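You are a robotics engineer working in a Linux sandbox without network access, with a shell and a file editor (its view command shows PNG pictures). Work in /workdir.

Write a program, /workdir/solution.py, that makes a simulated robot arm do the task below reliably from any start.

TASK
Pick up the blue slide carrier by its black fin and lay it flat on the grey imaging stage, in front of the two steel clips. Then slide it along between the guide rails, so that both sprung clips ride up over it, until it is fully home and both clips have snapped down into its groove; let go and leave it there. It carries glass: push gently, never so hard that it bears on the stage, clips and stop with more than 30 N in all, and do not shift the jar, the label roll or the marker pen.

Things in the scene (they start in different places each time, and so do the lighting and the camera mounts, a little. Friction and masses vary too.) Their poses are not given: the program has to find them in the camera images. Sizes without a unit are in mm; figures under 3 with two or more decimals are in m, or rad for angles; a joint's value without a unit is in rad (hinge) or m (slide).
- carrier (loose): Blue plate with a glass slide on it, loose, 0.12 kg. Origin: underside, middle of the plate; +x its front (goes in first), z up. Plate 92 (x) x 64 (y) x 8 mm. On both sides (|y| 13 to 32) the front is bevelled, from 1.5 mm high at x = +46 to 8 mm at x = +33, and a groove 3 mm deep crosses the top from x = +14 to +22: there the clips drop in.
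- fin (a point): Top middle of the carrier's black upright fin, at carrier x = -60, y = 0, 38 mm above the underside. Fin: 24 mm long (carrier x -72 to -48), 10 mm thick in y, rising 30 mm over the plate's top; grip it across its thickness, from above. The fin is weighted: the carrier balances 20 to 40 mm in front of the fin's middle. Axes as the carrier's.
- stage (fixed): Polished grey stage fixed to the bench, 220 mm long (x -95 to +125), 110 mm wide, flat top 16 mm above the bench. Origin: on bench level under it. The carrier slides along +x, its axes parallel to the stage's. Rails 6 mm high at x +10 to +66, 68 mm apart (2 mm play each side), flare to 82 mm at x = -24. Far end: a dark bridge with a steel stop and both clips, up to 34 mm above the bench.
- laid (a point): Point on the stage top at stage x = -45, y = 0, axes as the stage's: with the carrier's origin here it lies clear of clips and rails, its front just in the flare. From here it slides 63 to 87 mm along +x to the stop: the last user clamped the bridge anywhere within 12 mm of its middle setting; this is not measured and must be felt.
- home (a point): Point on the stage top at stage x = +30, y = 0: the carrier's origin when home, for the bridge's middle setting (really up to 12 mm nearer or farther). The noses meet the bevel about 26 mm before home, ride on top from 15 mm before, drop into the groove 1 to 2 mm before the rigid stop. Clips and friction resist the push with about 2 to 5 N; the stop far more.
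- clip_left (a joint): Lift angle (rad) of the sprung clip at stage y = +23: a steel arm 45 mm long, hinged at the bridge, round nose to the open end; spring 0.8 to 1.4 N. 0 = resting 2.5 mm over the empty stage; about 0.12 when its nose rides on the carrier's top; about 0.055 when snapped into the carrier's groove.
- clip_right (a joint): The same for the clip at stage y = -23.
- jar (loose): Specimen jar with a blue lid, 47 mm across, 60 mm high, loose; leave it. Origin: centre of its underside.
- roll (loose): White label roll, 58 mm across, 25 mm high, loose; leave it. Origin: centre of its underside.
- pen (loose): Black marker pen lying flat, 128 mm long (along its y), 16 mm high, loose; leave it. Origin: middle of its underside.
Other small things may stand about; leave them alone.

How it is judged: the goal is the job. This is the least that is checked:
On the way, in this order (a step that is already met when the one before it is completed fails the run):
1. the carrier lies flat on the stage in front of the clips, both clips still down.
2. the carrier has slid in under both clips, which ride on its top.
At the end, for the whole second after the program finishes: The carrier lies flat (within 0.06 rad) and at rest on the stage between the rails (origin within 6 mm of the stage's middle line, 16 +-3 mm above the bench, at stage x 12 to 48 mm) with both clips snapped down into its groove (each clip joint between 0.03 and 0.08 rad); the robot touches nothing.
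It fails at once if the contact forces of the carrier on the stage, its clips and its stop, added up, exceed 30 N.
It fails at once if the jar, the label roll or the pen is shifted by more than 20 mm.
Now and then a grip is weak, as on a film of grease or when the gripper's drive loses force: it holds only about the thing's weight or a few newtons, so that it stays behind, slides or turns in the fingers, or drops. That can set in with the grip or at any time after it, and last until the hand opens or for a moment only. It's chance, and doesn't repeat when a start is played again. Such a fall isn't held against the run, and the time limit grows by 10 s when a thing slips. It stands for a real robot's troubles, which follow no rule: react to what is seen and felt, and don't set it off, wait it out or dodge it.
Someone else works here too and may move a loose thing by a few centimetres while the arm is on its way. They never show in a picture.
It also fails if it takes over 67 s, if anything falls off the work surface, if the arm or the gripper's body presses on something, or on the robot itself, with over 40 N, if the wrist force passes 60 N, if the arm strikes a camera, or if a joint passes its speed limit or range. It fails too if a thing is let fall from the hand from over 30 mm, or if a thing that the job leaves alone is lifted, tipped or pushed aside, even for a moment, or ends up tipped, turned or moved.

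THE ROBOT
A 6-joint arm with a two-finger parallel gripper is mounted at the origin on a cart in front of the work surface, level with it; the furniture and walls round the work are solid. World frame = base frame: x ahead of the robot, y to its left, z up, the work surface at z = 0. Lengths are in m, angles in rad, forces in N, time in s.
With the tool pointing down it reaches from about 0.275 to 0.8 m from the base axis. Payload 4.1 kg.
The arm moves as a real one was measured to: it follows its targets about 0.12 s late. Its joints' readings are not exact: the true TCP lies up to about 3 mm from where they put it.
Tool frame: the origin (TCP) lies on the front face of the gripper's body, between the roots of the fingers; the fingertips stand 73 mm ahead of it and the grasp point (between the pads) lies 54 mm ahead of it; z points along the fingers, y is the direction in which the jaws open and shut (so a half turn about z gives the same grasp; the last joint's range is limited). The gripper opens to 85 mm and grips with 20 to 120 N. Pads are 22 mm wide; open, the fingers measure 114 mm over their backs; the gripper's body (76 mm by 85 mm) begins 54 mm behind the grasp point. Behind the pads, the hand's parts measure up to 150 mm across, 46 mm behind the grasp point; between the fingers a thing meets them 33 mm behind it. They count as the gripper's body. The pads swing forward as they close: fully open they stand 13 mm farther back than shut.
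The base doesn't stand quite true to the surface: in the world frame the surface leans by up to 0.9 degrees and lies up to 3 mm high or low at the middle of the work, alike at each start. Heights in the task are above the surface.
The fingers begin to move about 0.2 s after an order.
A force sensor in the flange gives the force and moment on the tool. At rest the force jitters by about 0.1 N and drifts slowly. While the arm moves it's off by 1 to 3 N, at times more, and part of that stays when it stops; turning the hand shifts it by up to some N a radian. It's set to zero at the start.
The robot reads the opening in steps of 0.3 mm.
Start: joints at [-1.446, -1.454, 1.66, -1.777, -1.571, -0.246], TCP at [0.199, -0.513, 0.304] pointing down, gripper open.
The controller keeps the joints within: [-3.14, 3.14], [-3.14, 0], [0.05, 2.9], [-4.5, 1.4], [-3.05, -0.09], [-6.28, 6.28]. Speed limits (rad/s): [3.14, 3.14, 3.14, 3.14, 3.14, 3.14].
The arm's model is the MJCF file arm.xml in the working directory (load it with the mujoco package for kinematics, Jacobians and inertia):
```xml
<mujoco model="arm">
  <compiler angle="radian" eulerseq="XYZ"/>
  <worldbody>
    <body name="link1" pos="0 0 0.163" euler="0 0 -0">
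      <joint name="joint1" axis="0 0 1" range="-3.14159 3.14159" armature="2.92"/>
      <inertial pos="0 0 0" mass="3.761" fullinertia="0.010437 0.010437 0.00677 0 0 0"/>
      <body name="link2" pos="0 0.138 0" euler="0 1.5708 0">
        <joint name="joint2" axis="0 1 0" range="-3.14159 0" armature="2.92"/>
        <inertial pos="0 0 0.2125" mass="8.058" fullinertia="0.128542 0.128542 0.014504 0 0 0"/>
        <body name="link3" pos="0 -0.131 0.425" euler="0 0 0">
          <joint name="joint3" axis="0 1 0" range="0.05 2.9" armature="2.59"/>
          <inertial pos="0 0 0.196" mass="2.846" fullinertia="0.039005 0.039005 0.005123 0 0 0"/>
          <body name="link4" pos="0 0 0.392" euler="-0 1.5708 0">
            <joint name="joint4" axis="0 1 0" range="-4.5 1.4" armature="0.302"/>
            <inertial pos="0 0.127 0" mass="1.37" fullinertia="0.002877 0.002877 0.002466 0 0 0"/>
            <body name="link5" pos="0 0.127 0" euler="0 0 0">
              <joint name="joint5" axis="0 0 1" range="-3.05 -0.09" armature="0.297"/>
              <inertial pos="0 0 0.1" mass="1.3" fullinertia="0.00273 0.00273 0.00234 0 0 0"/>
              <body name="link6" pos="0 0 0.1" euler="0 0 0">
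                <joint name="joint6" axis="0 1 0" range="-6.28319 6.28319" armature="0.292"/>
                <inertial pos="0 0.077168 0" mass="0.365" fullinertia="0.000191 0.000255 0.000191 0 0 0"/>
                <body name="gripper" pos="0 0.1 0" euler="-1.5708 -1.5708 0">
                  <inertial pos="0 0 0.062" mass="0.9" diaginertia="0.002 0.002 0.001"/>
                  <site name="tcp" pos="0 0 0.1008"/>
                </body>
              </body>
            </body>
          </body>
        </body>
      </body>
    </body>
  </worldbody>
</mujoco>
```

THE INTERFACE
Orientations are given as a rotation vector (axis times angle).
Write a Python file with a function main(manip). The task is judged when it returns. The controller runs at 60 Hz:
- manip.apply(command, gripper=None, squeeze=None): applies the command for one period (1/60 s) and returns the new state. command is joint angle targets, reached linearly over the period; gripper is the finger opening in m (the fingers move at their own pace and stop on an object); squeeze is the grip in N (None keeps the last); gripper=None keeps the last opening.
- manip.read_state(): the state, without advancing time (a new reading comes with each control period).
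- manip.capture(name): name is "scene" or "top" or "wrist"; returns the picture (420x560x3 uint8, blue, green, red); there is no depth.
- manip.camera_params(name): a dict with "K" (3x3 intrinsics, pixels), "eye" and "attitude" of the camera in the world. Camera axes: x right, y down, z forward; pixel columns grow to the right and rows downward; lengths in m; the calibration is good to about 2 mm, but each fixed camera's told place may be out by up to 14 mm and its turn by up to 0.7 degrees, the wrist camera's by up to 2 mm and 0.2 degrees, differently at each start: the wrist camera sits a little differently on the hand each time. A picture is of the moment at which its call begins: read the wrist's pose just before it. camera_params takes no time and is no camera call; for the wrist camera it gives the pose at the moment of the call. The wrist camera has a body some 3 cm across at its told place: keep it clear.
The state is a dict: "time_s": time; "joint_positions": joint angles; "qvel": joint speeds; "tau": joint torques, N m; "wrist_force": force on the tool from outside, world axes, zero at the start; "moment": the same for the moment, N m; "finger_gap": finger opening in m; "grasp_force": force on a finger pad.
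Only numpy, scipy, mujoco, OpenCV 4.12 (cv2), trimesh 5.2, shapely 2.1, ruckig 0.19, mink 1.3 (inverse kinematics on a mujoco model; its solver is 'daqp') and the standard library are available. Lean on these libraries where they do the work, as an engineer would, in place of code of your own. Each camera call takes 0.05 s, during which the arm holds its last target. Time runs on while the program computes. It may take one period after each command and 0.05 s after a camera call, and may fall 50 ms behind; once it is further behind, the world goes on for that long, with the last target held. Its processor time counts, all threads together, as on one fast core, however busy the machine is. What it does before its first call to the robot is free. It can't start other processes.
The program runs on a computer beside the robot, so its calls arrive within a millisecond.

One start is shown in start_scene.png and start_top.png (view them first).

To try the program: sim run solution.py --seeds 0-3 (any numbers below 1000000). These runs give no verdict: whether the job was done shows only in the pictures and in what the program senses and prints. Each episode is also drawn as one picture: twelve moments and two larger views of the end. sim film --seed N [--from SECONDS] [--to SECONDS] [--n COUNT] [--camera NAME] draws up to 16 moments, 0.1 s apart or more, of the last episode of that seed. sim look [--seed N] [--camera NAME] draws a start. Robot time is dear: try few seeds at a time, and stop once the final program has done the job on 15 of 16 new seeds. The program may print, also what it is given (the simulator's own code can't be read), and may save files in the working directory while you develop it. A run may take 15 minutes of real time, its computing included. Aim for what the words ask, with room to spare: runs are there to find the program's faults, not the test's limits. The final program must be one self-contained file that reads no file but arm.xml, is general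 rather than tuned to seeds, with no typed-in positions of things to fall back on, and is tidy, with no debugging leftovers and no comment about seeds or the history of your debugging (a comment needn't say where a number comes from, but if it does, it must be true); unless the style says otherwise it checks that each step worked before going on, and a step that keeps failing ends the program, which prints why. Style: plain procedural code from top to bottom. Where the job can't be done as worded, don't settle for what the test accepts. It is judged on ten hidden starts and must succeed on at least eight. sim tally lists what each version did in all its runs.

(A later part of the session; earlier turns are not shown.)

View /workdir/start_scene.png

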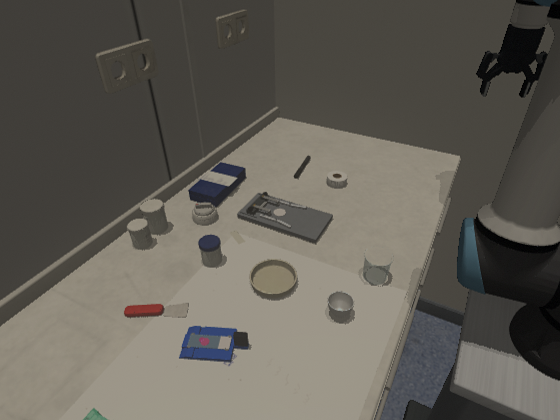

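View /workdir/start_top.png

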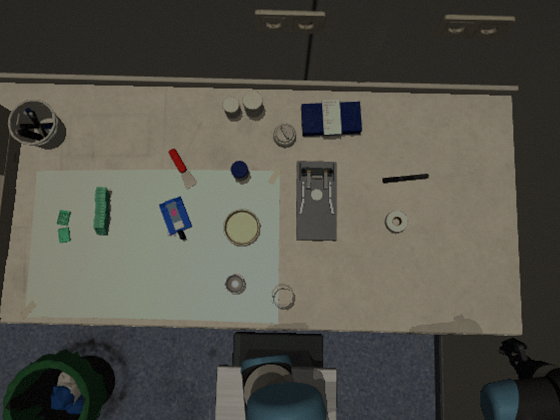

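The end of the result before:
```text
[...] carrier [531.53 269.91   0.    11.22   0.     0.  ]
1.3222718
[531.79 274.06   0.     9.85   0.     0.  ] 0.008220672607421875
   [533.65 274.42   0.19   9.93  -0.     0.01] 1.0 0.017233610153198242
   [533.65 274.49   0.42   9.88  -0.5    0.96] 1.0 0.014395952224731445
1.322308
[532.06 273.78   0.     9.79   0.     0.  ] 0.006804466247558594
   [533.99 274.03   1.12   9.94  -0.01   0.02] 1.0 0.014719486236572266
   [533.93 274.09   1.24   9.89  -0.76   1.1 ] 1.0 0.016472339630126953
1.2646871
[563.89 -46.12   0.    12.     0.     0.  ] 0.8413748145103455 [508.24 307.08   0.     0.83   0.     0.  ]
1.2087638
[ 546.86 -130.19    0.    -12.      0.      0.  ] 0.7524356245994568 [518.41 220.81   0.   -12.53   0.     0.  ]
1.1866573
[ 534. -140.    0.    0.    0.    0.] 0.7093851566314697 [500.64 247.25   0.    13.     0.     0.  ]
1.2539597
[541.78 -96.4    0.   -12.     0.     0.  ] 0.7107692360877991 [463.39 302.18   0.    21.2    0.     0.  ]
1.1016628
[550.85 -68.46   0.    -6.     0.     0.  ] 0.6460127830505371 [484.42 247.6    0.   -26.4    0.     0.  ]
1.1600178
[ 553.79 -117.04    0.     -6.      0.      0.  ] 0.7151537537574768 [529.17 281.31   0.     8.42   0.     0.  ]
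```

```bash
cd /workdir; sed -i '/print(best_score)/d' vis.py; cat > ctl.py <<'E'

# ---------------------------------------------------------------- arm

def connect(manip):
    """The arm's record: its model, its last target and its last reading."""
    model = mujoco.MjModel.from_xml_path("arm.xml")
    arm = SimpleNamespace(
        manip=manip, model=model, data=mujoco.MjData(model), ik=mink.Configuration(model),
        task=mink.FrameTask("tcp", "site", position_cost=1.0, orientation_cost=0.3),
        limits=[mink.ConfigurationLimit(model),
                mink.VelocityLimit(model, {model.joint(i).name: 2.2 for i in range(6)})],
        state=manip.read_state(), forces=deque(maxlen=3), zero=np.zeros(3))
    arm.ik.update(np.array(arm.state["joint_positions"]))
    arm.target = tool_pose(arm)
    return arm


def tool_pose(arm):
    arm.data.qpos[:] = arm.manip.read_state()["joint_positions"]
    mujoco.mj_kinematics(arm.model, arm.data)
    T = np.eye(4)
    T[:3, :3], T[:3, 3] = arm.data.site("tcp").xmat.reshape(3, 3), arm.data.site("tcp").xpos
    return T


def step(arm, target, gripper=None, squeeze=None):
    """Send the tool to target for one control period."""
    arm.target = target
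    arm.task.set_target(mink.SE3.from_matrix(target))
    for _ in range(1):
        arm.ik.integrate_inplace(
            mink.solve_ik(arm.ik, [arm.task], DT, "daqp", damping=1e-8, limits=arm.limits), DT)
    arm.state = arm.manip.apply(arm.ik.q, gripper, squeeze)
    arm.forces.append(np.array(arm.state["wrist_force"]))


def wait(arm, seconds, gripper=None, squeeze=None):
    for _ in range(round(seconds / DT)):
        step(arm, arm.target, gripper, squeeze)


def force(arm):
    """The force on the tool since the last tare, in world axes."""
    return np.mean(arm.forces, 0) - arm.zero


def tare(arm):
    readings = []
    for _ in range(6):
        step(arm, arm.target)
        readings.append(arm.forces[-1])
    arm.zero = np.mean(readings, 0)


def move(arm, goal, speed=0.5, stop=None, settle=0.2):
    """Move the tool in a straight line. Brakes and returns False if stop() comes true."""
    start = arm.target
    shift = goal[:3, 3] - start[:3, 3]
    turn = Rotation.from_matrix(start[:3, :3].T @ goal[:3, :3]).as_rotvec()
    length = max(np.linalg.norm(shift), 0.25 * np.linalg.norm(turn), 1e-6)
    planner, given, result = ruckig.Ruckig(1, DT), ruckig.InputParameter(1), ruckig.OutputParameter(1)
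    given.current_position, given.target_position = [0.0], [length]
    given.max_velocity, given.max_acceleration, given.max_jerk = [speed], [1.2], [10.0]
    stopped, working = False, True
    while working:
        working = planner.update(given, result) == ruckig.Result.Working
        result.pass_to_input(given)
        share = result.new_position[0] / length
        target = start @ twist_pose(np.r_[0, 0, 0, share * turn])
        target[:3, 3] += share * shift
        step(arm, target)
        if stop and not stopped and stop():
            stopped = True
            given.control_interface = ruckig.ControlInterface.Velocity
            given.max_acceleration, given.max_jerk = [2.5], [60.0]
    wait(arm, settle)
    return not stopped


def set_fingers(arm, opening, squeeze=None):
    """Order an opening and wait until the fingers have come to rest."""
    wait(arm, 0.3, opening, squeeze)
    for _ in range(20):
        gap = arm.state["finger_gap"]
        wait(arm, 0.1)
        if abs(arm.state["finger_gap"] - gap) < 0.4 * MM:
            break


def look(arm, camera="wrist"):
    params, tool = arm.manip.camera_params(camera), tool_pose(arm)
    return {"K": np.array(params["K"]), "tool": tool,
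            "pose": twist_pose(np.r_[params["eye"], params["attitude"]]),
            "image": arm.manip.capture(camera)}
E
cat > head.py <<'E'
from collections import deque
from types import SimpleNamespace
import mink, mujoco, ruckig
DT=1/60
E
cat > task0.py <<'E'
DOWN=np.diag([1.,-1,-1,1])
GRIP=pose(-.06,0,.086)@DOWN
def show(T): return np.round(np.r_[T[:3,3]*1000,Rotation.from_matrix(T[:3,:3]).as_euler('ZYX',degrees=True)],2)
def up(T,h): return pose(z=h)@T
def main(manip):
    np.set_printoptions(suppress=True,precision=2)
    arm=connect(manip)
    top=look(arm,'top')
    S,s=search_stage(top,(0.55,0),400,np.radians(np.arange(-180,180,6)),4); C=search_carrier(top,0)
    move(arm,S@pose(-.03,0,.2)@DOWN); v=look(arm)
    S,s=search_stage(v,S[:2,3],50,heading(S)+np.radians(np.arange(-8,9,2)),2)
    S,s=fit_edges(v,brightness(v),STAGE_EDGES,S,S,np.array([1,1,.01,.003,.003,1]),(4,3,2),.08); print('stage',show(S),s); S=level(S)
    move(arm,up(C@GRIP,.10)); wait(arm,.05,.05); v=look(arm); C=search_carrier(v,0)
    def fit(v,C,sp=[1,1,.01,.003,.003,1]):
        C,s=fit_edges(v,blueness(v),CARRIER_EDGES,C,C,np.array(sp),(8,3,2),.1); print(round(arm.state['time_s'],2),show(C),s,'hand',show(DOWN@inv(v['tool'])@C),'st',show(inv(S)@C)); return C
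    C=level(fit(v,C)); move(arm,up(C@GRIP,.035)); C=level(fit(look(arm),C)); move(arm,C@GRIP,.1); fit(look(arm),C)
    set_fingers(arm,0,60); v=look(arm); fit(v,C,[1,1,1,1,1,1]); C=level(fit(v,C)); H=inv(v['tool'])@C
    def chk():
        v=look(arm); return inv(v['tool'])@fit(v,v['tool']@H,[1,1,1,1,1,1])
    move(arm,up(arm.target,.1)); chk()
    L=lambda x,y,z:S@pose(x,y,STAGE_TOP+z)@inv(H)
    move(arm,L(-.047,0,.085)); chk(); move(arm,L(-.047,0,.007)); chk(); tare(arm)
    print('touch',arm.state['time_s'])
    move(arm,L(-.047,0,-.007),.005,stop=lambda:force(arm)[2]>3.5); print(force(arm),arm.state['time_s'])
    x,y,z=(inv(S)@arm.target@H)[:3,3]; z-=STAGE_TOP; print(x,y,z); chk()
    i=0
    while x<.048:
        f=S[:3,:3].T@force(arm)
        if f[0]<-10: break
        x+=DT*(.015 if x<.008 else .004)
        y+=DT*.0005*(f[1]-np.clip(f[1],-3,3)); z+=DT*.0005*(f[2]-np.clip(f[2],0,3))
        step(arm,L(x,y,z)); i+=1
    print('stop',arm.state['time_s'],x,y,z); wait(arm,.3); chk(); move(arm,L(x-.0004,y,z)); print(force(arm))
    set_fingers(arm,.035); C=fit(look(arm),arm.target@H); move(arm,up(arm.target,.05)); fit(look(arm),C)
E
cat > wrap.py <<'E'

_main=main
def main(manip):
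    import pickle,os,traceback
    class P:
        log=[];pics=[]
        def apply(s,q,g=None,sq=None):
            st=manip.apply(q,g,sq); s.log.append((np.array(q),st)); return st
        def read_state(s): return manip.read_state()
        def camera_params(s,n): return manip.camera_params(n)
        def capture(s,n):
            st=manip.read_state(); c=manip.camera_params(n); im=manip.capture(n); s.pics.append((n,c,im,st)); return im
    p=P()
    try: _main(p)
    except Exception: traceback.print_exc(); print(traceback.format_exc())
    finally:
        import time
        n=f'd/r{time.time_ns()//10**6%10**9}.pk'; print(n); pickle.dump((p.log,p.pics),open(n,'wb'))
E
cat > plot.py <<'E'
import sys,pickle,glob,os,numpy as np,cv2,mujoco
from scipy.spatial.transform import Rotation as Ro
m=mujoco.MjModel.from_xml_path('arm.xml'); d=mujoco.MjData(m)
def fk(q):
    d.qpos[:]=q; mujoco.mj_kinematics(m,d); return d.site_xpos[0].copy(), d.site_xmat[0].reshape(3,3).copy()
def load(f):
    log,pics=pickle.load(open(f,'rb')); g=lambda k:np.array([s[k] for _,s in log])
    return dict(t=g('time_s'),F=g('wrist_force'),M=g('moment'),gap=g('finger_gap'),gf=g('grasp_force'),p=np.array([fk(s['joint_positions'])[0] for _,s in log]),c=np.array([fk(q)[0] for q,_ in log]),R=np.array([fk(q)[1] for q,_ in log]),pics=pics)
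def panel(t,Y,name,W=1500,H=230):
    im=np.full((H,W,3),255,np.uint8); Y=Y.reshape(len(t),-1); lo,hi=Y.min(),Y.max()+1e-9
    X=lambda t_:(50+(t_-t[0])/(t[-1]-t[0])*(W-60)); Z=lambda y:H-15-(y-lo)/(hi-lo)*(H-30)
    for s in range(int(t[0])+1,int(t[-1])+1): cv2.line(im,(int(X(s)),0),(int(X(s)),H),(225,)*3); cv2.putText(im,str(s),(int(X(s)),H-2),0,.4,(0,0,0))
    for y in np.linspace(lo,hi,6): cv2.line(im,(50,int(Z(y))),(W,int(Z(y))),(225,)*3); cv2.putText(im,'%.2f'%y,(0,int(Z(y))),0,.4,(0,0,0))
    for k in range(Y.shape[1]): cv2.polylines(im,[np.c_[X(t),Z(Y[:,k])].astype(np.int32)],False,[(0,0,220),(0,150,0),(220,0,0)][k%3])
    cv2.putText(im,name,(60,12),0,.5,(0,0,0)); return im
if __name__=='__main__':
    f=sys.argv[1] if sys.argv[1]!='last' else max(glob.glob('d/r*'),key=os.path.getmtime)
    L=load(f); a,b=float(sys.argv[2]),float(sys.argv[3]); k=(L['t']>=a)&(L['t']<=b); t=L['t'][k]
    R=L['R'][k][-1]@np.diag([1,-1,-1]); z=lambda A:(A[k]-A[k][:5].mean(0))@R
    cv2.imwrite('m.png',np.vstack([panel(t,z(L['F']),'F'),panel(t,z(L['M']),'M'),panel(t,z(L['p'])*1000,'p'),panel(t,(L['c']-L['p'])[k]@R*1000,'lag'),panel(t,np.c_[L['gf'],L['gap']*1000][k],'grip,gap')]))
    P=[cv2.putText(p[2].copy(),'%.1f'%p[3]['time_s'],(5,20),0,.7,(0,0,255),2) for p in L['pics'] if a<=p[3]['time_s']<=b]
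    if len(P)>12: P=[P[i] for i in np.linspace(0,len(P)-1,12).astype(int)]
    P+=[P[0]*0]*(-len(P)%4); cv2.imwrite('m2.png',np.vstack([np.hstack(P[i:i+4]) for i in range(0,len(P),4)]))
E
cat head.py vis.py ctl.py task0.py wrap.py > dev.py; sim run dev.py --seeds 1; python plot.py last 6 40
```

View /workdir/m.png

View /workdir/m2.png

```text
seed 1: ran (22.95 s, 0.15 s of it while the program computed)
  peaks (forces smoothed over 0.04 s; joint_speed as a share of its limit): {'wrist_N': 16.77, 'joint_speed': 0.42}
  printed:
    stage [574.79 -63.2   -3.75  12.52  -0.22   0.23] 0.7971698113207547
    3.68 [518.46 292.76   0.04   2.44  -0.01   0.02] 1.0 hand [  70.02  -14.44 -185.94    1.6    -0.01    0.02] st [ 22.18 359.7    3.79 -10.08  -0.01   0.02]
    4.55 [518.67 292.59   0.6    2.42  -0.02   0.04] 1.0 hand [  60.27   -0.17 -120.48   -0.01   -0.03    0.05] st [ 22.35 359.49   4.35 -10.1   -0.02   0.04]
    5.35 [518.76 292.47   0.89   2.45  -0.04   0.07] 1.0 hand [ 60.13  -0.11 -85.76   0.02  -0.05   0.07] st [ 22.41 359.35   4.64 -10.07  -0.04   0.07]
    6.0 [519.04 294.22   1.36   2.23  -0.7    0.57] 1.0 hand [ 60.19   1.52 -85.55  -0.19  -0.65   0.55] st [ 23.07 361.01   5.12 -10.29  -0.7    0.57]
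    6.0 [519.15 294.21   1.31   2.18  -0.05   0.05] 1.0 hand [ 60.3    1.5  -85.61  -0.25  -0.     0.03] st [ 23.17 360.97   5.06 -10.35  -0.05   0.05]
    6.97 [518.74 294.08 100.77   2.19  -0.44   0.37] 1.0 hand [ 60.17   1.48 -85.65  -0.23  -0.44   0.37] st [ 22.74 360.93 104.52 -10.33  -0.44   0.37]
    8.52 [528.65 -73.26  97.3   12.6   -0.76   0.32] 1.0 hand [ 60.14   1.56 -85.44  -0.16  -0.73   0.29] st [-47.22   0.18 101.06   0.07  -0.76   0.32]
    9.42 [528.63 -73.35  19.58  12.55  -0.57  -0.01] 1.0 hand [ 60.16   1.52 -85.26  -0.22  -0.55  -0.05] st [-47.26   0.1   23.33   0.03  -0.57  -0.01]
    touch 9.5667
    [-1.5  -0.06 10.86] 11.35
    -0.04700000000000002 6.5052130349130266e-18 -0.0006838401475837974
    11.35 [529.33 -73.32  12.84  12.64  -0.75   0.39] 1.0 hand [ 60.33   1.73 -84.94  -0.13  -0.63   0.42] st [-46.58  -0.02  16.6    0.12  -0.75   0.39]
    stop 19.6333 0.02626666666666658 6.5052130349130266e-18 0.0005563008520837113
    19.93 [599.43 -57.73  13.59  12.56  -1.29   0.47] 0.9051724137931034 hand [ 60.19   1.61 -84.55  -0.19  -1.38   0.45] st [25.24 -0.01 17.34  0.04 -1.29  0.47]
    [-9.43 -2.97  5.09]
    20.8 [599.35 -57.74  13.05  12.49  -0.06   0.05] 0.9051724137931034 hand [ 59.6    1.51 -85.36  -0.28  -0.02   0.03] st [25.16  0.   16.8  -0.03 -0.06  0.05]
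    21.6 [599.29 -57.63  13.18  12.46  -0.08   0.06] 0.896551724137931 hand [  59.46    1.64 -135.18   -0.31   -0.03    0.05] st [25.13  0.12 16.93 -0.06 -0.08  0.06]
    d/r220372695.pk
seed 1 drawn, picture: /workdir/pics/film_5_1.png
1 run
```

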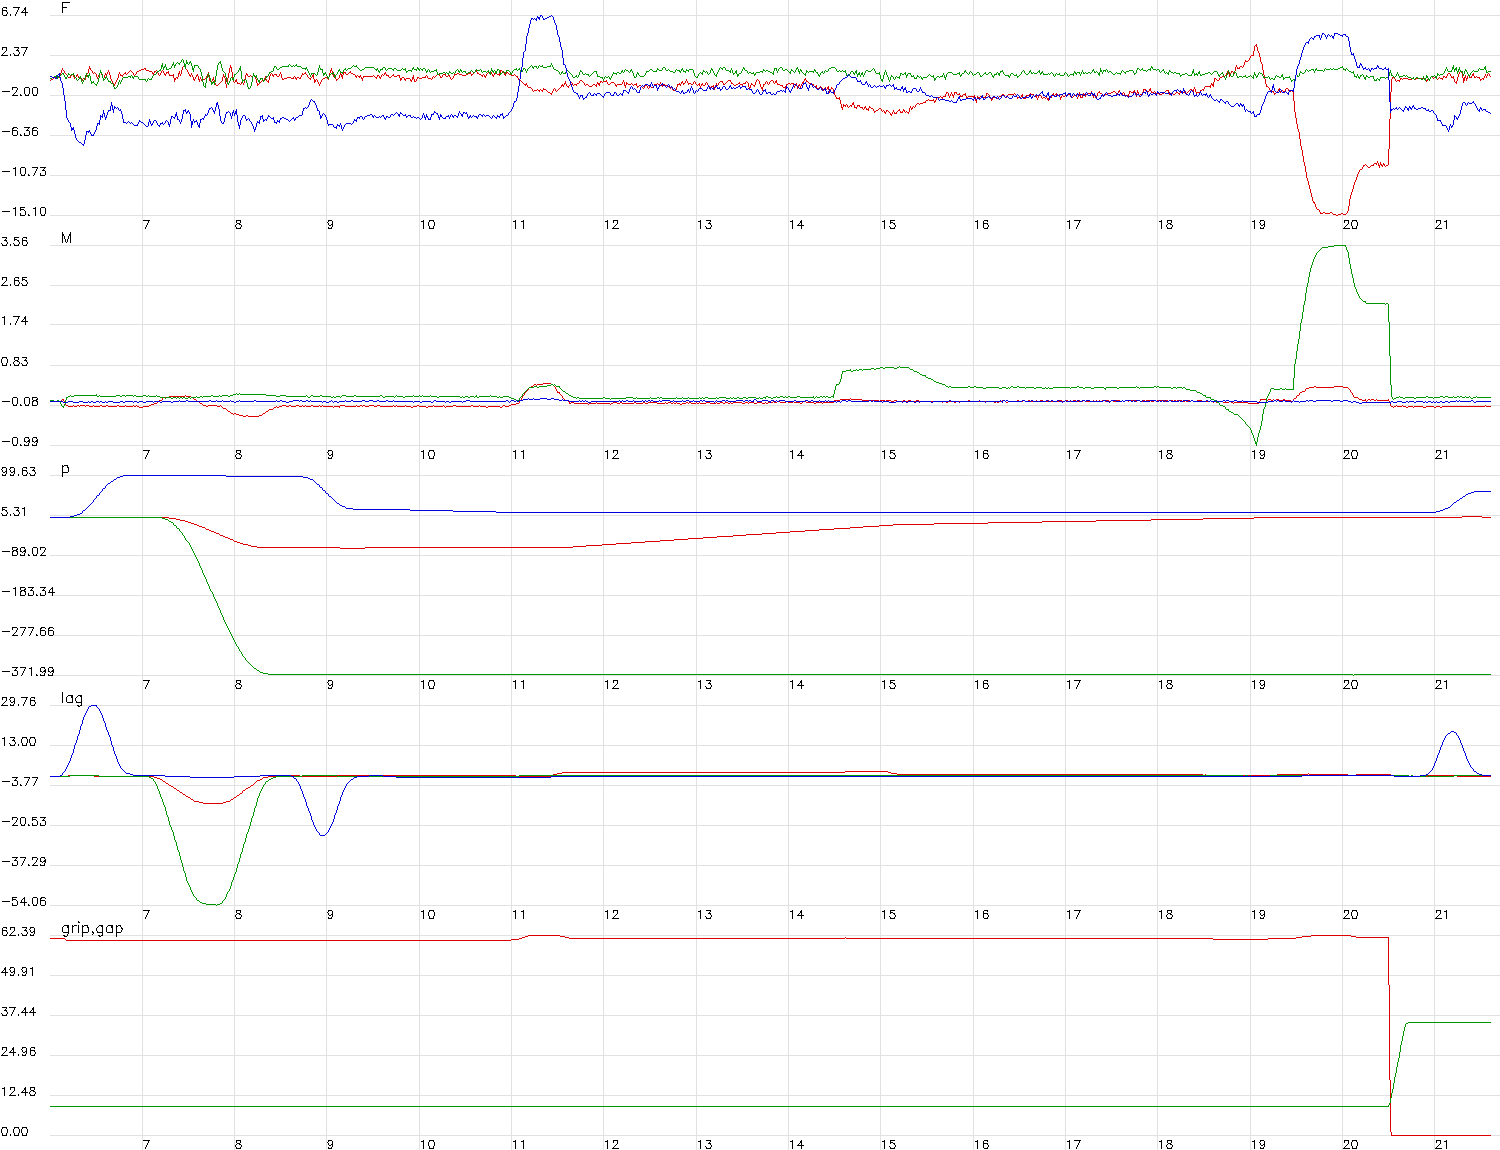

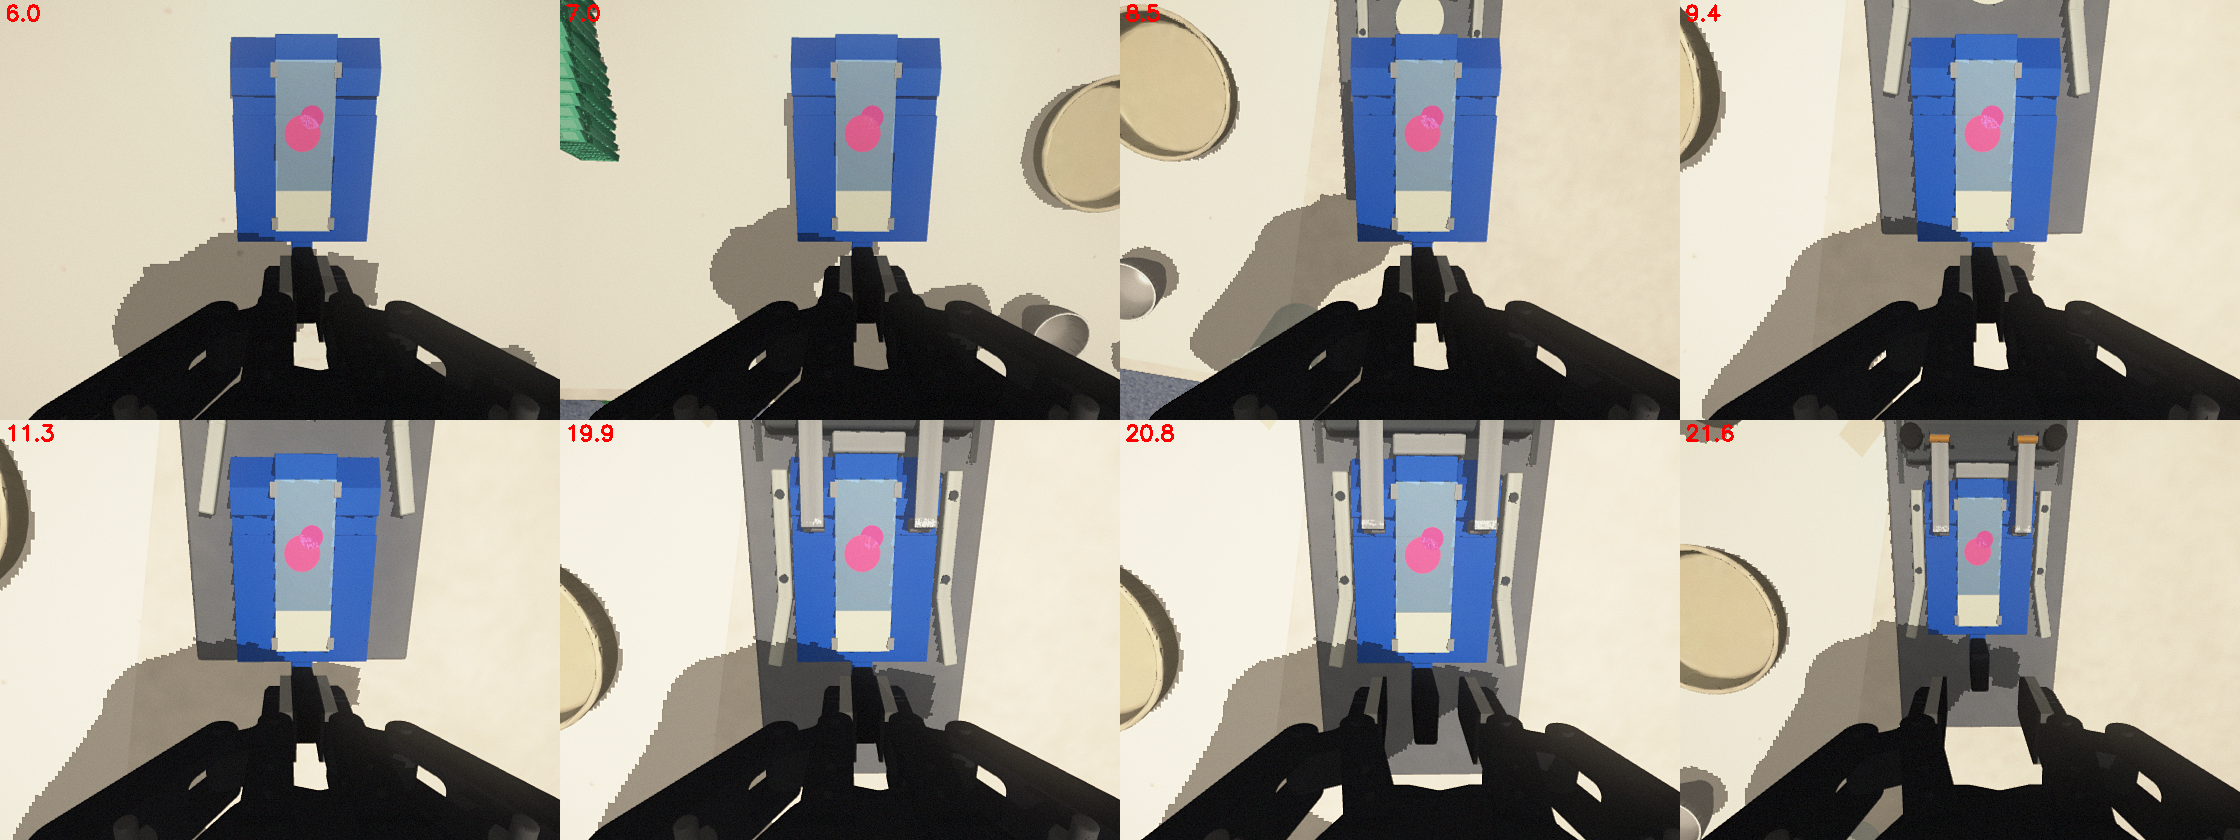

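```bash
cd /workdir; cat > task.py <<'E'


def fit_carrier(view, guess, turn_spread=0.1):
    """The carrier's pose near guess, or None if its outline isn't there."""
    spread = np.array([0.03, 0.03, 0.02, turn_spread, turn_spread, 0.3])
    carrier, share = fit_edges(view, blueness(view), CARRIER_EDGES, guess, guess, spread,
                               (9, 3, 2), 0.1)
    return carrier if share > 0.65 else None


def fit_resting_carrier(view, guess):
    """As fit_carrier, but exactly level unless it is clearly propped on something."""
    carrier = fit_carrier(view, guess)
    if carrier is not None and tilt(carrier) < 0.05:
        carrier = fit_carrier(view, level(carrier), 0.002)
        return None if carrier is None else level(carrier)
    return carrier


def fit_slipped_carrier(view, hold):
    """The carrier's pose after it has turned or slid between the pads, or None."""
    blue = cv2.GaussianBlur((blueness(view) > 0.33).astype(np.float32), (0, 0), 3)
    guesses = [view["tool"] @ hold @ pose(x * MM, 0, z * MM) @ pose(*PINCH, pitch=pitch) @ pose(*-PINCH)
               for pitch in np.arange(-0.1, 1.5, 0.1) for x in (-6, 0, 6) for z in (0, -7, -14, -21)]
    guess = max(guesses, key=lambda T: carrier_match(view, blue, T))
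    for _ in range(2):
        guess, share = fit_edges(view, blueness(view), CARRIER_EDGES, guess, guess,
                                 np.array([0.02, 0.002, 0.02, 0.01, 0.2, 0.02]), (12, 5, 2), 0.1)
    return guess if share > 0.5 else None


def still_held(arm, view, hold):
    """The carrier's pose if it sits in the hand as it did when gripped, else None."""
    carrier = fit_carrier(view, view["tool"] @ hold)
    if carrier is None or not gripping(arm):
        return None
    ends = grid([-60, 46], [0], 0)[0]
    drift = (transform(inv(view["tool"] @ hold) @ carrier, ends) - ends) * [1, 0.7, 0.5]
    return carrier if np.abs(drift).max() < 2 * MM else None


def way_to_home(view, carrier):
    """How far the carrier has yet to go under each clip, by where the clip's tip hides the blue."""
    blue, xs, ways = blueness(view), np.arange(0, 46, 0.25), []
    for side in (1, -1):
        lane = sample(blue, project(view, carrier, grid(xs, side * np.arange(21, 26), 9))).mean(0)
        hidden = np.convolve(lane < 0.33, np.ones(8), "valid") == 8
        ways.append((xs[np.argmax(hidden)] if hidden.any() else xs[-1]) * MM - TIP_AT_HOME)
    return np.array(ways)


# ---------------------------------------------------------------- the job's steps

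def raised(T, height):
    return pose(z=height) @ T


def gripping(arm):
    return 7 * MM < arm.state["finger_gap"] < 14 * MM and arm.state["grasp_force"] > 10


def travel(arm, goal):
    """Go to goal with the empty hand, crossing the bench only above the things on it."""
    if np.linalg.norm((goal - arm.target)[:2, 3]) > 0.08 and arm.target[2, 3] < CLEAR_TOOL_HEIGHT:
        move(arm, raised(arm.target, CLEAR_TOOL_HEIGHT - arm.target[2, 3]), settle=0)
    move(arm, goal, settle=0.25)


def find_stage(arm, top):
    """The stage's pose: roughly from the top picture, then exactly with the wrist camera."""
    stage, _ = search_stage(top, (0.55, 0), 400, np.radians(np.arange(-180, 180, 6)), 4)
    for back in (0.02, 0.04, 0.0):
        travel(arm, stage @ pose(-back, 0, 0.22) @ DOWN)
        view = look(arm)
        stage, _ = search_stage(view, stage[:2, 3], 50,
                                heading(stage) + np.radians(np.arange(-8, 9, 2)), 2)
        fitted, share = fit_edges(view, brightness(view), STAGE_EDGES, stage, stage,
                                  np.array([1, 1, 0.01, 0.003, 0.003, 1]), (4, 3, 2), 0.08)
        if share > 0.7:
            return level(fitted)
    return None


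def find_carrier(arm, guess, park):
    """Look for the carrier from above guess, and failing that with the top camera."""
    for _ in range(4):
        if guess is None:
            travel(arm, park)
            guess = search_carrier(look(arm, "top"), 0)
            if guess is None:
                continue
        travel(arm, pose(*guess[:2, 3], 0, heading(guess)) @ pose(-0.03, 0, 0.21) @ DOWN)
        view = look(arm)
        guess = search_carrier(view, 8 * MM)
        carrier = None if guess is None else fit_resting_carrier(view, guess)
        if carrier is not None:
            return carrier
    return None


def grip_fin(arm, carrier):
    """Take the fin from above. Returns the carrier's pose in the tool frame, or None."""
    for _ in range(3):
        move(arm, carrier @ pose(z=HOVER) @ GRIP)
        seen = fit_resting_carrier(look(arm), carrier)
        if seen is None:
            return None
        shift, carrier = np.linalg.norm((seen - carrier)[:3, 3]), seen
        if shift < 4 * MM:
            break
    else:
        return None
    tare(arm)
    if not move(arm, carrier @ GRIP, 0.06, stop=lambda: force(arm)[2] > 8):
        return None
    tare(arm)
    set_fingers(arm, 0.0, SQUEEZE)
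    view = look(arm)
    carrier = fit_resting_carrier(view, carrier)
    if carrier is None or not gripping(arm):
        return None
    hold = inv(view["tool"]) @ carrier
    return hold if np.linalg.norm((inv(hold) - GRIP)[:3, 3]) < 8 * MM else None


def let_go(arm):
    """Open the fingers and draw them back clear of the fin."""
    set_fingers(arm, OPENING)
    move(arm, arm.target @ pose(z=-HOVER), 0.2)


def touch_down(arm, depth):
    """Lower the hand slowly, by depth at most, until what it holds rests on the surface."""
    lowest = raised(arm.target, -depth)
    while not move(arm, lowest, 4 * MM, stop=lambda: force(arm)[2] > 2.5, settle=0):
        move(arm, raised(arm.target, 0.5 * MM), settle=0.25)
        if force(arm)[2] > 1.0:
            return True
    return False


def set_down_slipped(arm, hold, place):
    """Put down at place a carrier that may hang nose-down: nose first, then pivot it flat."""
    wait(arm, 0.2)
    view = look(arm)
    carrier = fit_slipped_carrier(view, hold)
    if carrier is None or arm.state["finger_gap"] < 7 * MM:
        return
    pinch = transform(inv(carrier) @ view["tool"], transform(inv(GRIP), PINCH))
    pinch[2] = max(pinch[2], PINCH[2])
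    pitch = max(0.0, -np.arcsin(carrier[2, 0]))

    def tool_for(angle):
        point = transform(place @ pose(x=NOSE, pitch=angle) @ pose(x=-NOSE), pinch)
        return pose(*point, heading(place)) @ pose(*-PINCH) @ GRIP

    def blocked():
        return np.linalg.norm(force(arm)) > 9 or arm.state["finger_gap"] < 7 * MM

    tare(arm)
    free = move(arm, raised(tool_for(pitch), 4 * MM), 0.1, stop=blocked, settle=0)
    wait(arm, DT, squeeze=20)
    for angle in np.linspace(pitch, 0, int(pitch / 0.4 / DT) + 2):
        free = free and not blocked()
        if free:
            step(arm, raised(tool_for(angle), 4 * MM))
    wait(arm, 0.2)


def carry_to_stage(arm, hold, stage):
    """Lift the carrier, take it across and lay it on the stage. Returns (laid, where it is)."""
    origin = level(arm.target @ hold)
    laid = stage @ pose(LAID_X, 0, STAGE_TOP)
    legs = [(raised(arm.target @ hold, 0.015), 0.1, origin),
            (pose(*origin[:2, 3], CARRY_HEIGHT, heading(origin)), 0.3, origin),
            (raised(laid, CARRY_HEIGHT - laid[2, 3]), 0.5, laid),
            (raised(laid, 0.030), 0.25, laid),
            (raised(laid, 0.006), 0.08, laid)]
    for goal, speed, place in legs:
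        move(arm, goal @ inv(hold), speed, settle=0.15)
        if still_held(arm, look(arm), hold) is None:
            print("The carrier slipped in the fingers: setting it down for a new grip.")
            set_down_slipped(arm, hold, place)
            return False, place
    tare(arm)
    return touch_down(arm, 0.013), laid


def lined_up(stage, carrier):
    """Whether the carrier lies flat on the stage, facing into the rails."""
    T = inv(stage) @ carrier
    return (-0.052 < T[0, 3] < 0.048 and abs(T[1, 3]) < 5 * MM and abs(heading(T)) < 0.08
            and abs(T[2, 3] - STAGE_TOP) < 7 * MM and tilt(T) < 0.05)


def slide_home(arm, hold, stage):
    """Push the held carrier along the rails, yielding sideways and upward. True at the stop."""
    x, _, z = (inv(stage) @ arm.target @ hold)[:3, 3]
    y, z_start, drag, creep_from = 0.0, z, -1.5, x
    if not move(arm, stage @ pose(x, y, z) @ inv(hold), 0.01, settle=0,
                stop=lambda: np.linalg.norm(force(arm)) > PUSH_LIMIT):
        return False
    for tick in count():
        if tick % 15 == 0:
            view = look(arm)
            carrier = still_held(arm, view, hold)
            if carrier is None:
                print("The carrier slipped in the fingers while sliding.")
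                return False
            creep_from = (inv(stage) @ carrier)[0, 3] + way_to_home(view, carrier).min() - CREEP_WAY
        f = force(arm) @ stage[:3, :3]
        creeping = x > creep_from
        speed = CREEP_SPEED if creeping else SLIDE_SPEED
        at_stop = creeping and f[0] < drag - STOP_FORCE
        if at_stop or np.linalg.norm(f) > PUSH_LIMIT or x > 0.050:
            move(arm, stage @ pose(x - LAG * speed, y, z) @ inv(hold), settle=0.25)
            if not at_stop:
                print("The carrier met no stop where there should be one, or jammed before it.")
            return at_stop
        if not creeping:
            drag += (f[0] - drag) * DT / 0.2
        x += speed * DT
        y = np.clip(y + YIELD * DT * (f[1] - np.clip(f[1], -2.5, 2.5)), -3 * MM, 3 * MM)
        z = np.clip(z + YIELD * DT * (f[2] - np.clip(f[2], 0.5, 2.5)),
                    z_start - 3 * MM, z_start + 2.5 * MM)
        step(arm, stage @ pose(x, y, z) @ inv(hold))


def is_home(view, stage, carrier):
    """Whether the carrier lies between the rails with the tips of both clips in its groove."""
    return lined_up(stage, carrier) and np.abs(way_to_home(view, carrier)).max() < 1.5 * MM


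def main(manip):
    arm = connect(manip)
    park = arm.target
    top = look(arm, "top")
    guess = search_carrier(top, 0)
    wait(arm, DT, OPENING)
    stage = find_stage(arm, top)
    if stage is None:
        print("Giving up: the stage can't be made out.")
        return

    carrier = None
    for _ in range(ATTEMPTS):
        if carrier is None:
            carrier = find_carrier(arm, guess, park)
        if carrier is None:
            print("Giving up: the carrier is nowhere to be seen fin-up.")
            return

        guess, at_stop = carrier, False
        hold = grip_fin(arm, carrier)
        if hold is None:
            print("No good grip on the fin.")
        else:
            laid = lined_up(stage, carrier)
            if not laid:
                laid, guess = carry_to_stage(arm, hold, stage)
            if laid:
                at_stop = slide_home(arm, hold, stage)
                guess = arm.target @ hold
        let_go(arm)

        view = look(arm)
        carrier = fit_resting_carrier(view, guess)
        if at_stop and carrier is not None and is_home(view, stage, carrier):
            move(arm, raised(arm.target, 0.05))
            print("Done: the carrier is against the stop, with both clips in its groove.")
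            return
    print(f"Giving up: the carrier is not home after {ATTEMPTS} attempts.")
E
cat > head.py <<'E'
"""Pick up the slide carrier by its fin, lay it on the imaging stage and slide it home.

The top camera finds the stage and the carrier roughly; the wrist camera fits their outlines
exactly and watches the carrier in the hand. The stage's top and the stop are found by touch.
After a slip the carrier is set down, looked for again and gripped anew.
"""
from collections import deque
from itertools import count
from types import SimpleNamespace

import cv2
import mink
import mujoco
import numpy as np
import ruckig
from scipy.optimize import least_squares
from scipy.spatial.transform import Rotation

MM = 0.001
DT = 1 / 60
LAG = 0.12                  # the arm follows its targets this late
ATTEMPTS = 6

STAGE_TOP = 16 * MM
LAID_X = -45 * MM           # stage x at which the carrier is laid down
NOSE = 46 * MM              # carrier x of its front edge
TIP_AT_HOME = 15 * MM       # carrier x of a clip's tip when the carrier is home
PINCH = np.array([-60, 0, 25]) * MM     # middle of the pads' contact with the fin

DOWN = np.diag([1.0, -1, -1, 1])        # tool pointing down, wrist camera toward +x
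GRIP = DOWN.copy()                      # tool in the carrier's frame, tips 5 mm over the plate
GRIP[:3, 3] = -60 * MM, 0, 86 * MM
OPENING = 36 * MM
SQUEEZE = 60
HOVER = 35 * MM             # this far above the grip the fingertips clear the fin
CLEAR_TOOL_HEIGHT = 0.19    # the empty hand clears the things on the bench
CARRY_HEIGHT = 0.10         # the carrier clears the jar, and low things even if it tips forward

SLIDE_SPEED = 15 * MM
CREEP_SPEED = 2.2 * MM
CREEP_WAY = 6 * MM          # the last stretch before the stop is crept
STOP_FORCE = 4.0            # push, beyond the sliding drag, that means the stop
PUSH_LIMIT = 11.0
YIELD = 0.4 * MM            # speed, for each newton, of giving way to rails and stage

E
python - <<'E'
s=open('vis.py').read()
s=s[s.index('# ------'):]
open('vis2.py','w').write(s)
s=open('ctl.py').read()
s=s.replace('''    for _ in range(1):
        arm.ik.integrate_inplace(
            mink.solve_ik(arm.ik, [arm.task], DT, "daqp", damping=1e-8, limits=arm.limits), DT)
''','''    velocity = mink.solve_ik(arm.ik, [arm.task], DT, "daqp", damping=1e-8, limits=arm.limits)
    arm.ik.integrate_inplace(velocity, DT)
''')
open('ctl.py','w').write(s)
s=open('task.py').read()
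i=s.index('# ------')
open('vis2.py','a').write(s[:i].rstrip()+'\n\n'); open('task.py','w').write('\n\n'+s[i:])
E
cat head.py vis2.py ctl.py task.py > solution.py; rm head.py vis2.py ctl.py task.py
cat > t3.py <<'E'
from solution import *
from plot import load,fk
import glob,time
def V(p):
    T=np.eye(4); T[:3,3],T[:3,:3]=fk(p[3]['joint_positions'])
    return dict(image=p[2],K=p[1]['K'],pose=twist_pose(np.r_[p[1]['eye'],p[1]['attitude']]),tool=T)
def show(T): return None if T is None else np.round(np.r_[T[:3,3]*1000,Rotation.from_matrix(T[:3,:3]).as_euler('ZYX',degrees=True)],2)
np.set_printoptions(suppress=True,precision=2)
if __name__=='__main__':
  L=load(glob.glob('d/r*')[0])
  for p in L['pics'][5:-1]:
    v=V(p); t=time.time(); C=fit_carrier(v,v['tool']@inv(GRIP)); w=way_to_home(v,C)*1000; t1=time.time(); print(p[3]['time_s'],w,t1-t,show(DOWN@inv(v['tool'])@fit_slipped_carrier(v,inv(GRIP))),time.time()-t1)
  v=V(L['pics'][-1]); print(way_to_home(v,fit_resting_carrier(v,C))*1000)
E
python t3.py
```

```text
6.0 [30.75 30.75] 0.023722171783447266 [ 60.21   1.51 -85.59  -0.21  -0.66   0.38] 0.054419517517089844
6.9667 [30.75 30.75] 0.016054391860961914 [ 60.18   1.47 -85.69  -0.24  -0.34   0.11] 0.0488743782043457
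8.5167 [30.75 30.75] 0.015579462051391602 [ 60.17   1.55 -85.43  -0.18  -0.63   0.19] 0.04729008674621582
9.4167 [30.75 30.75] 0.014796257019042969 [ 60.18   1.52 -85.26  -0.22  -0.55  -0.1 ] 0.05469202995300293
11.35 [30.75 30.75] 0.01783156394958496 [ 60.31   1.73 -84.97  -0.14  -0.79   0.35] 0.055483341217041016
19.9333 [0.25 0.  ] 0.014725685119628906 [ 60.21   1.61 -84.58  -0.18  -1.34   0.43] 0.0481877326965332
20.8 [0.25 0.25] 0.016791105270385742 [ 59.46   1.5  -85.11  -0.31  -1.21   0.58] 0.05307412147521973
[-0.25  0.  ]
```

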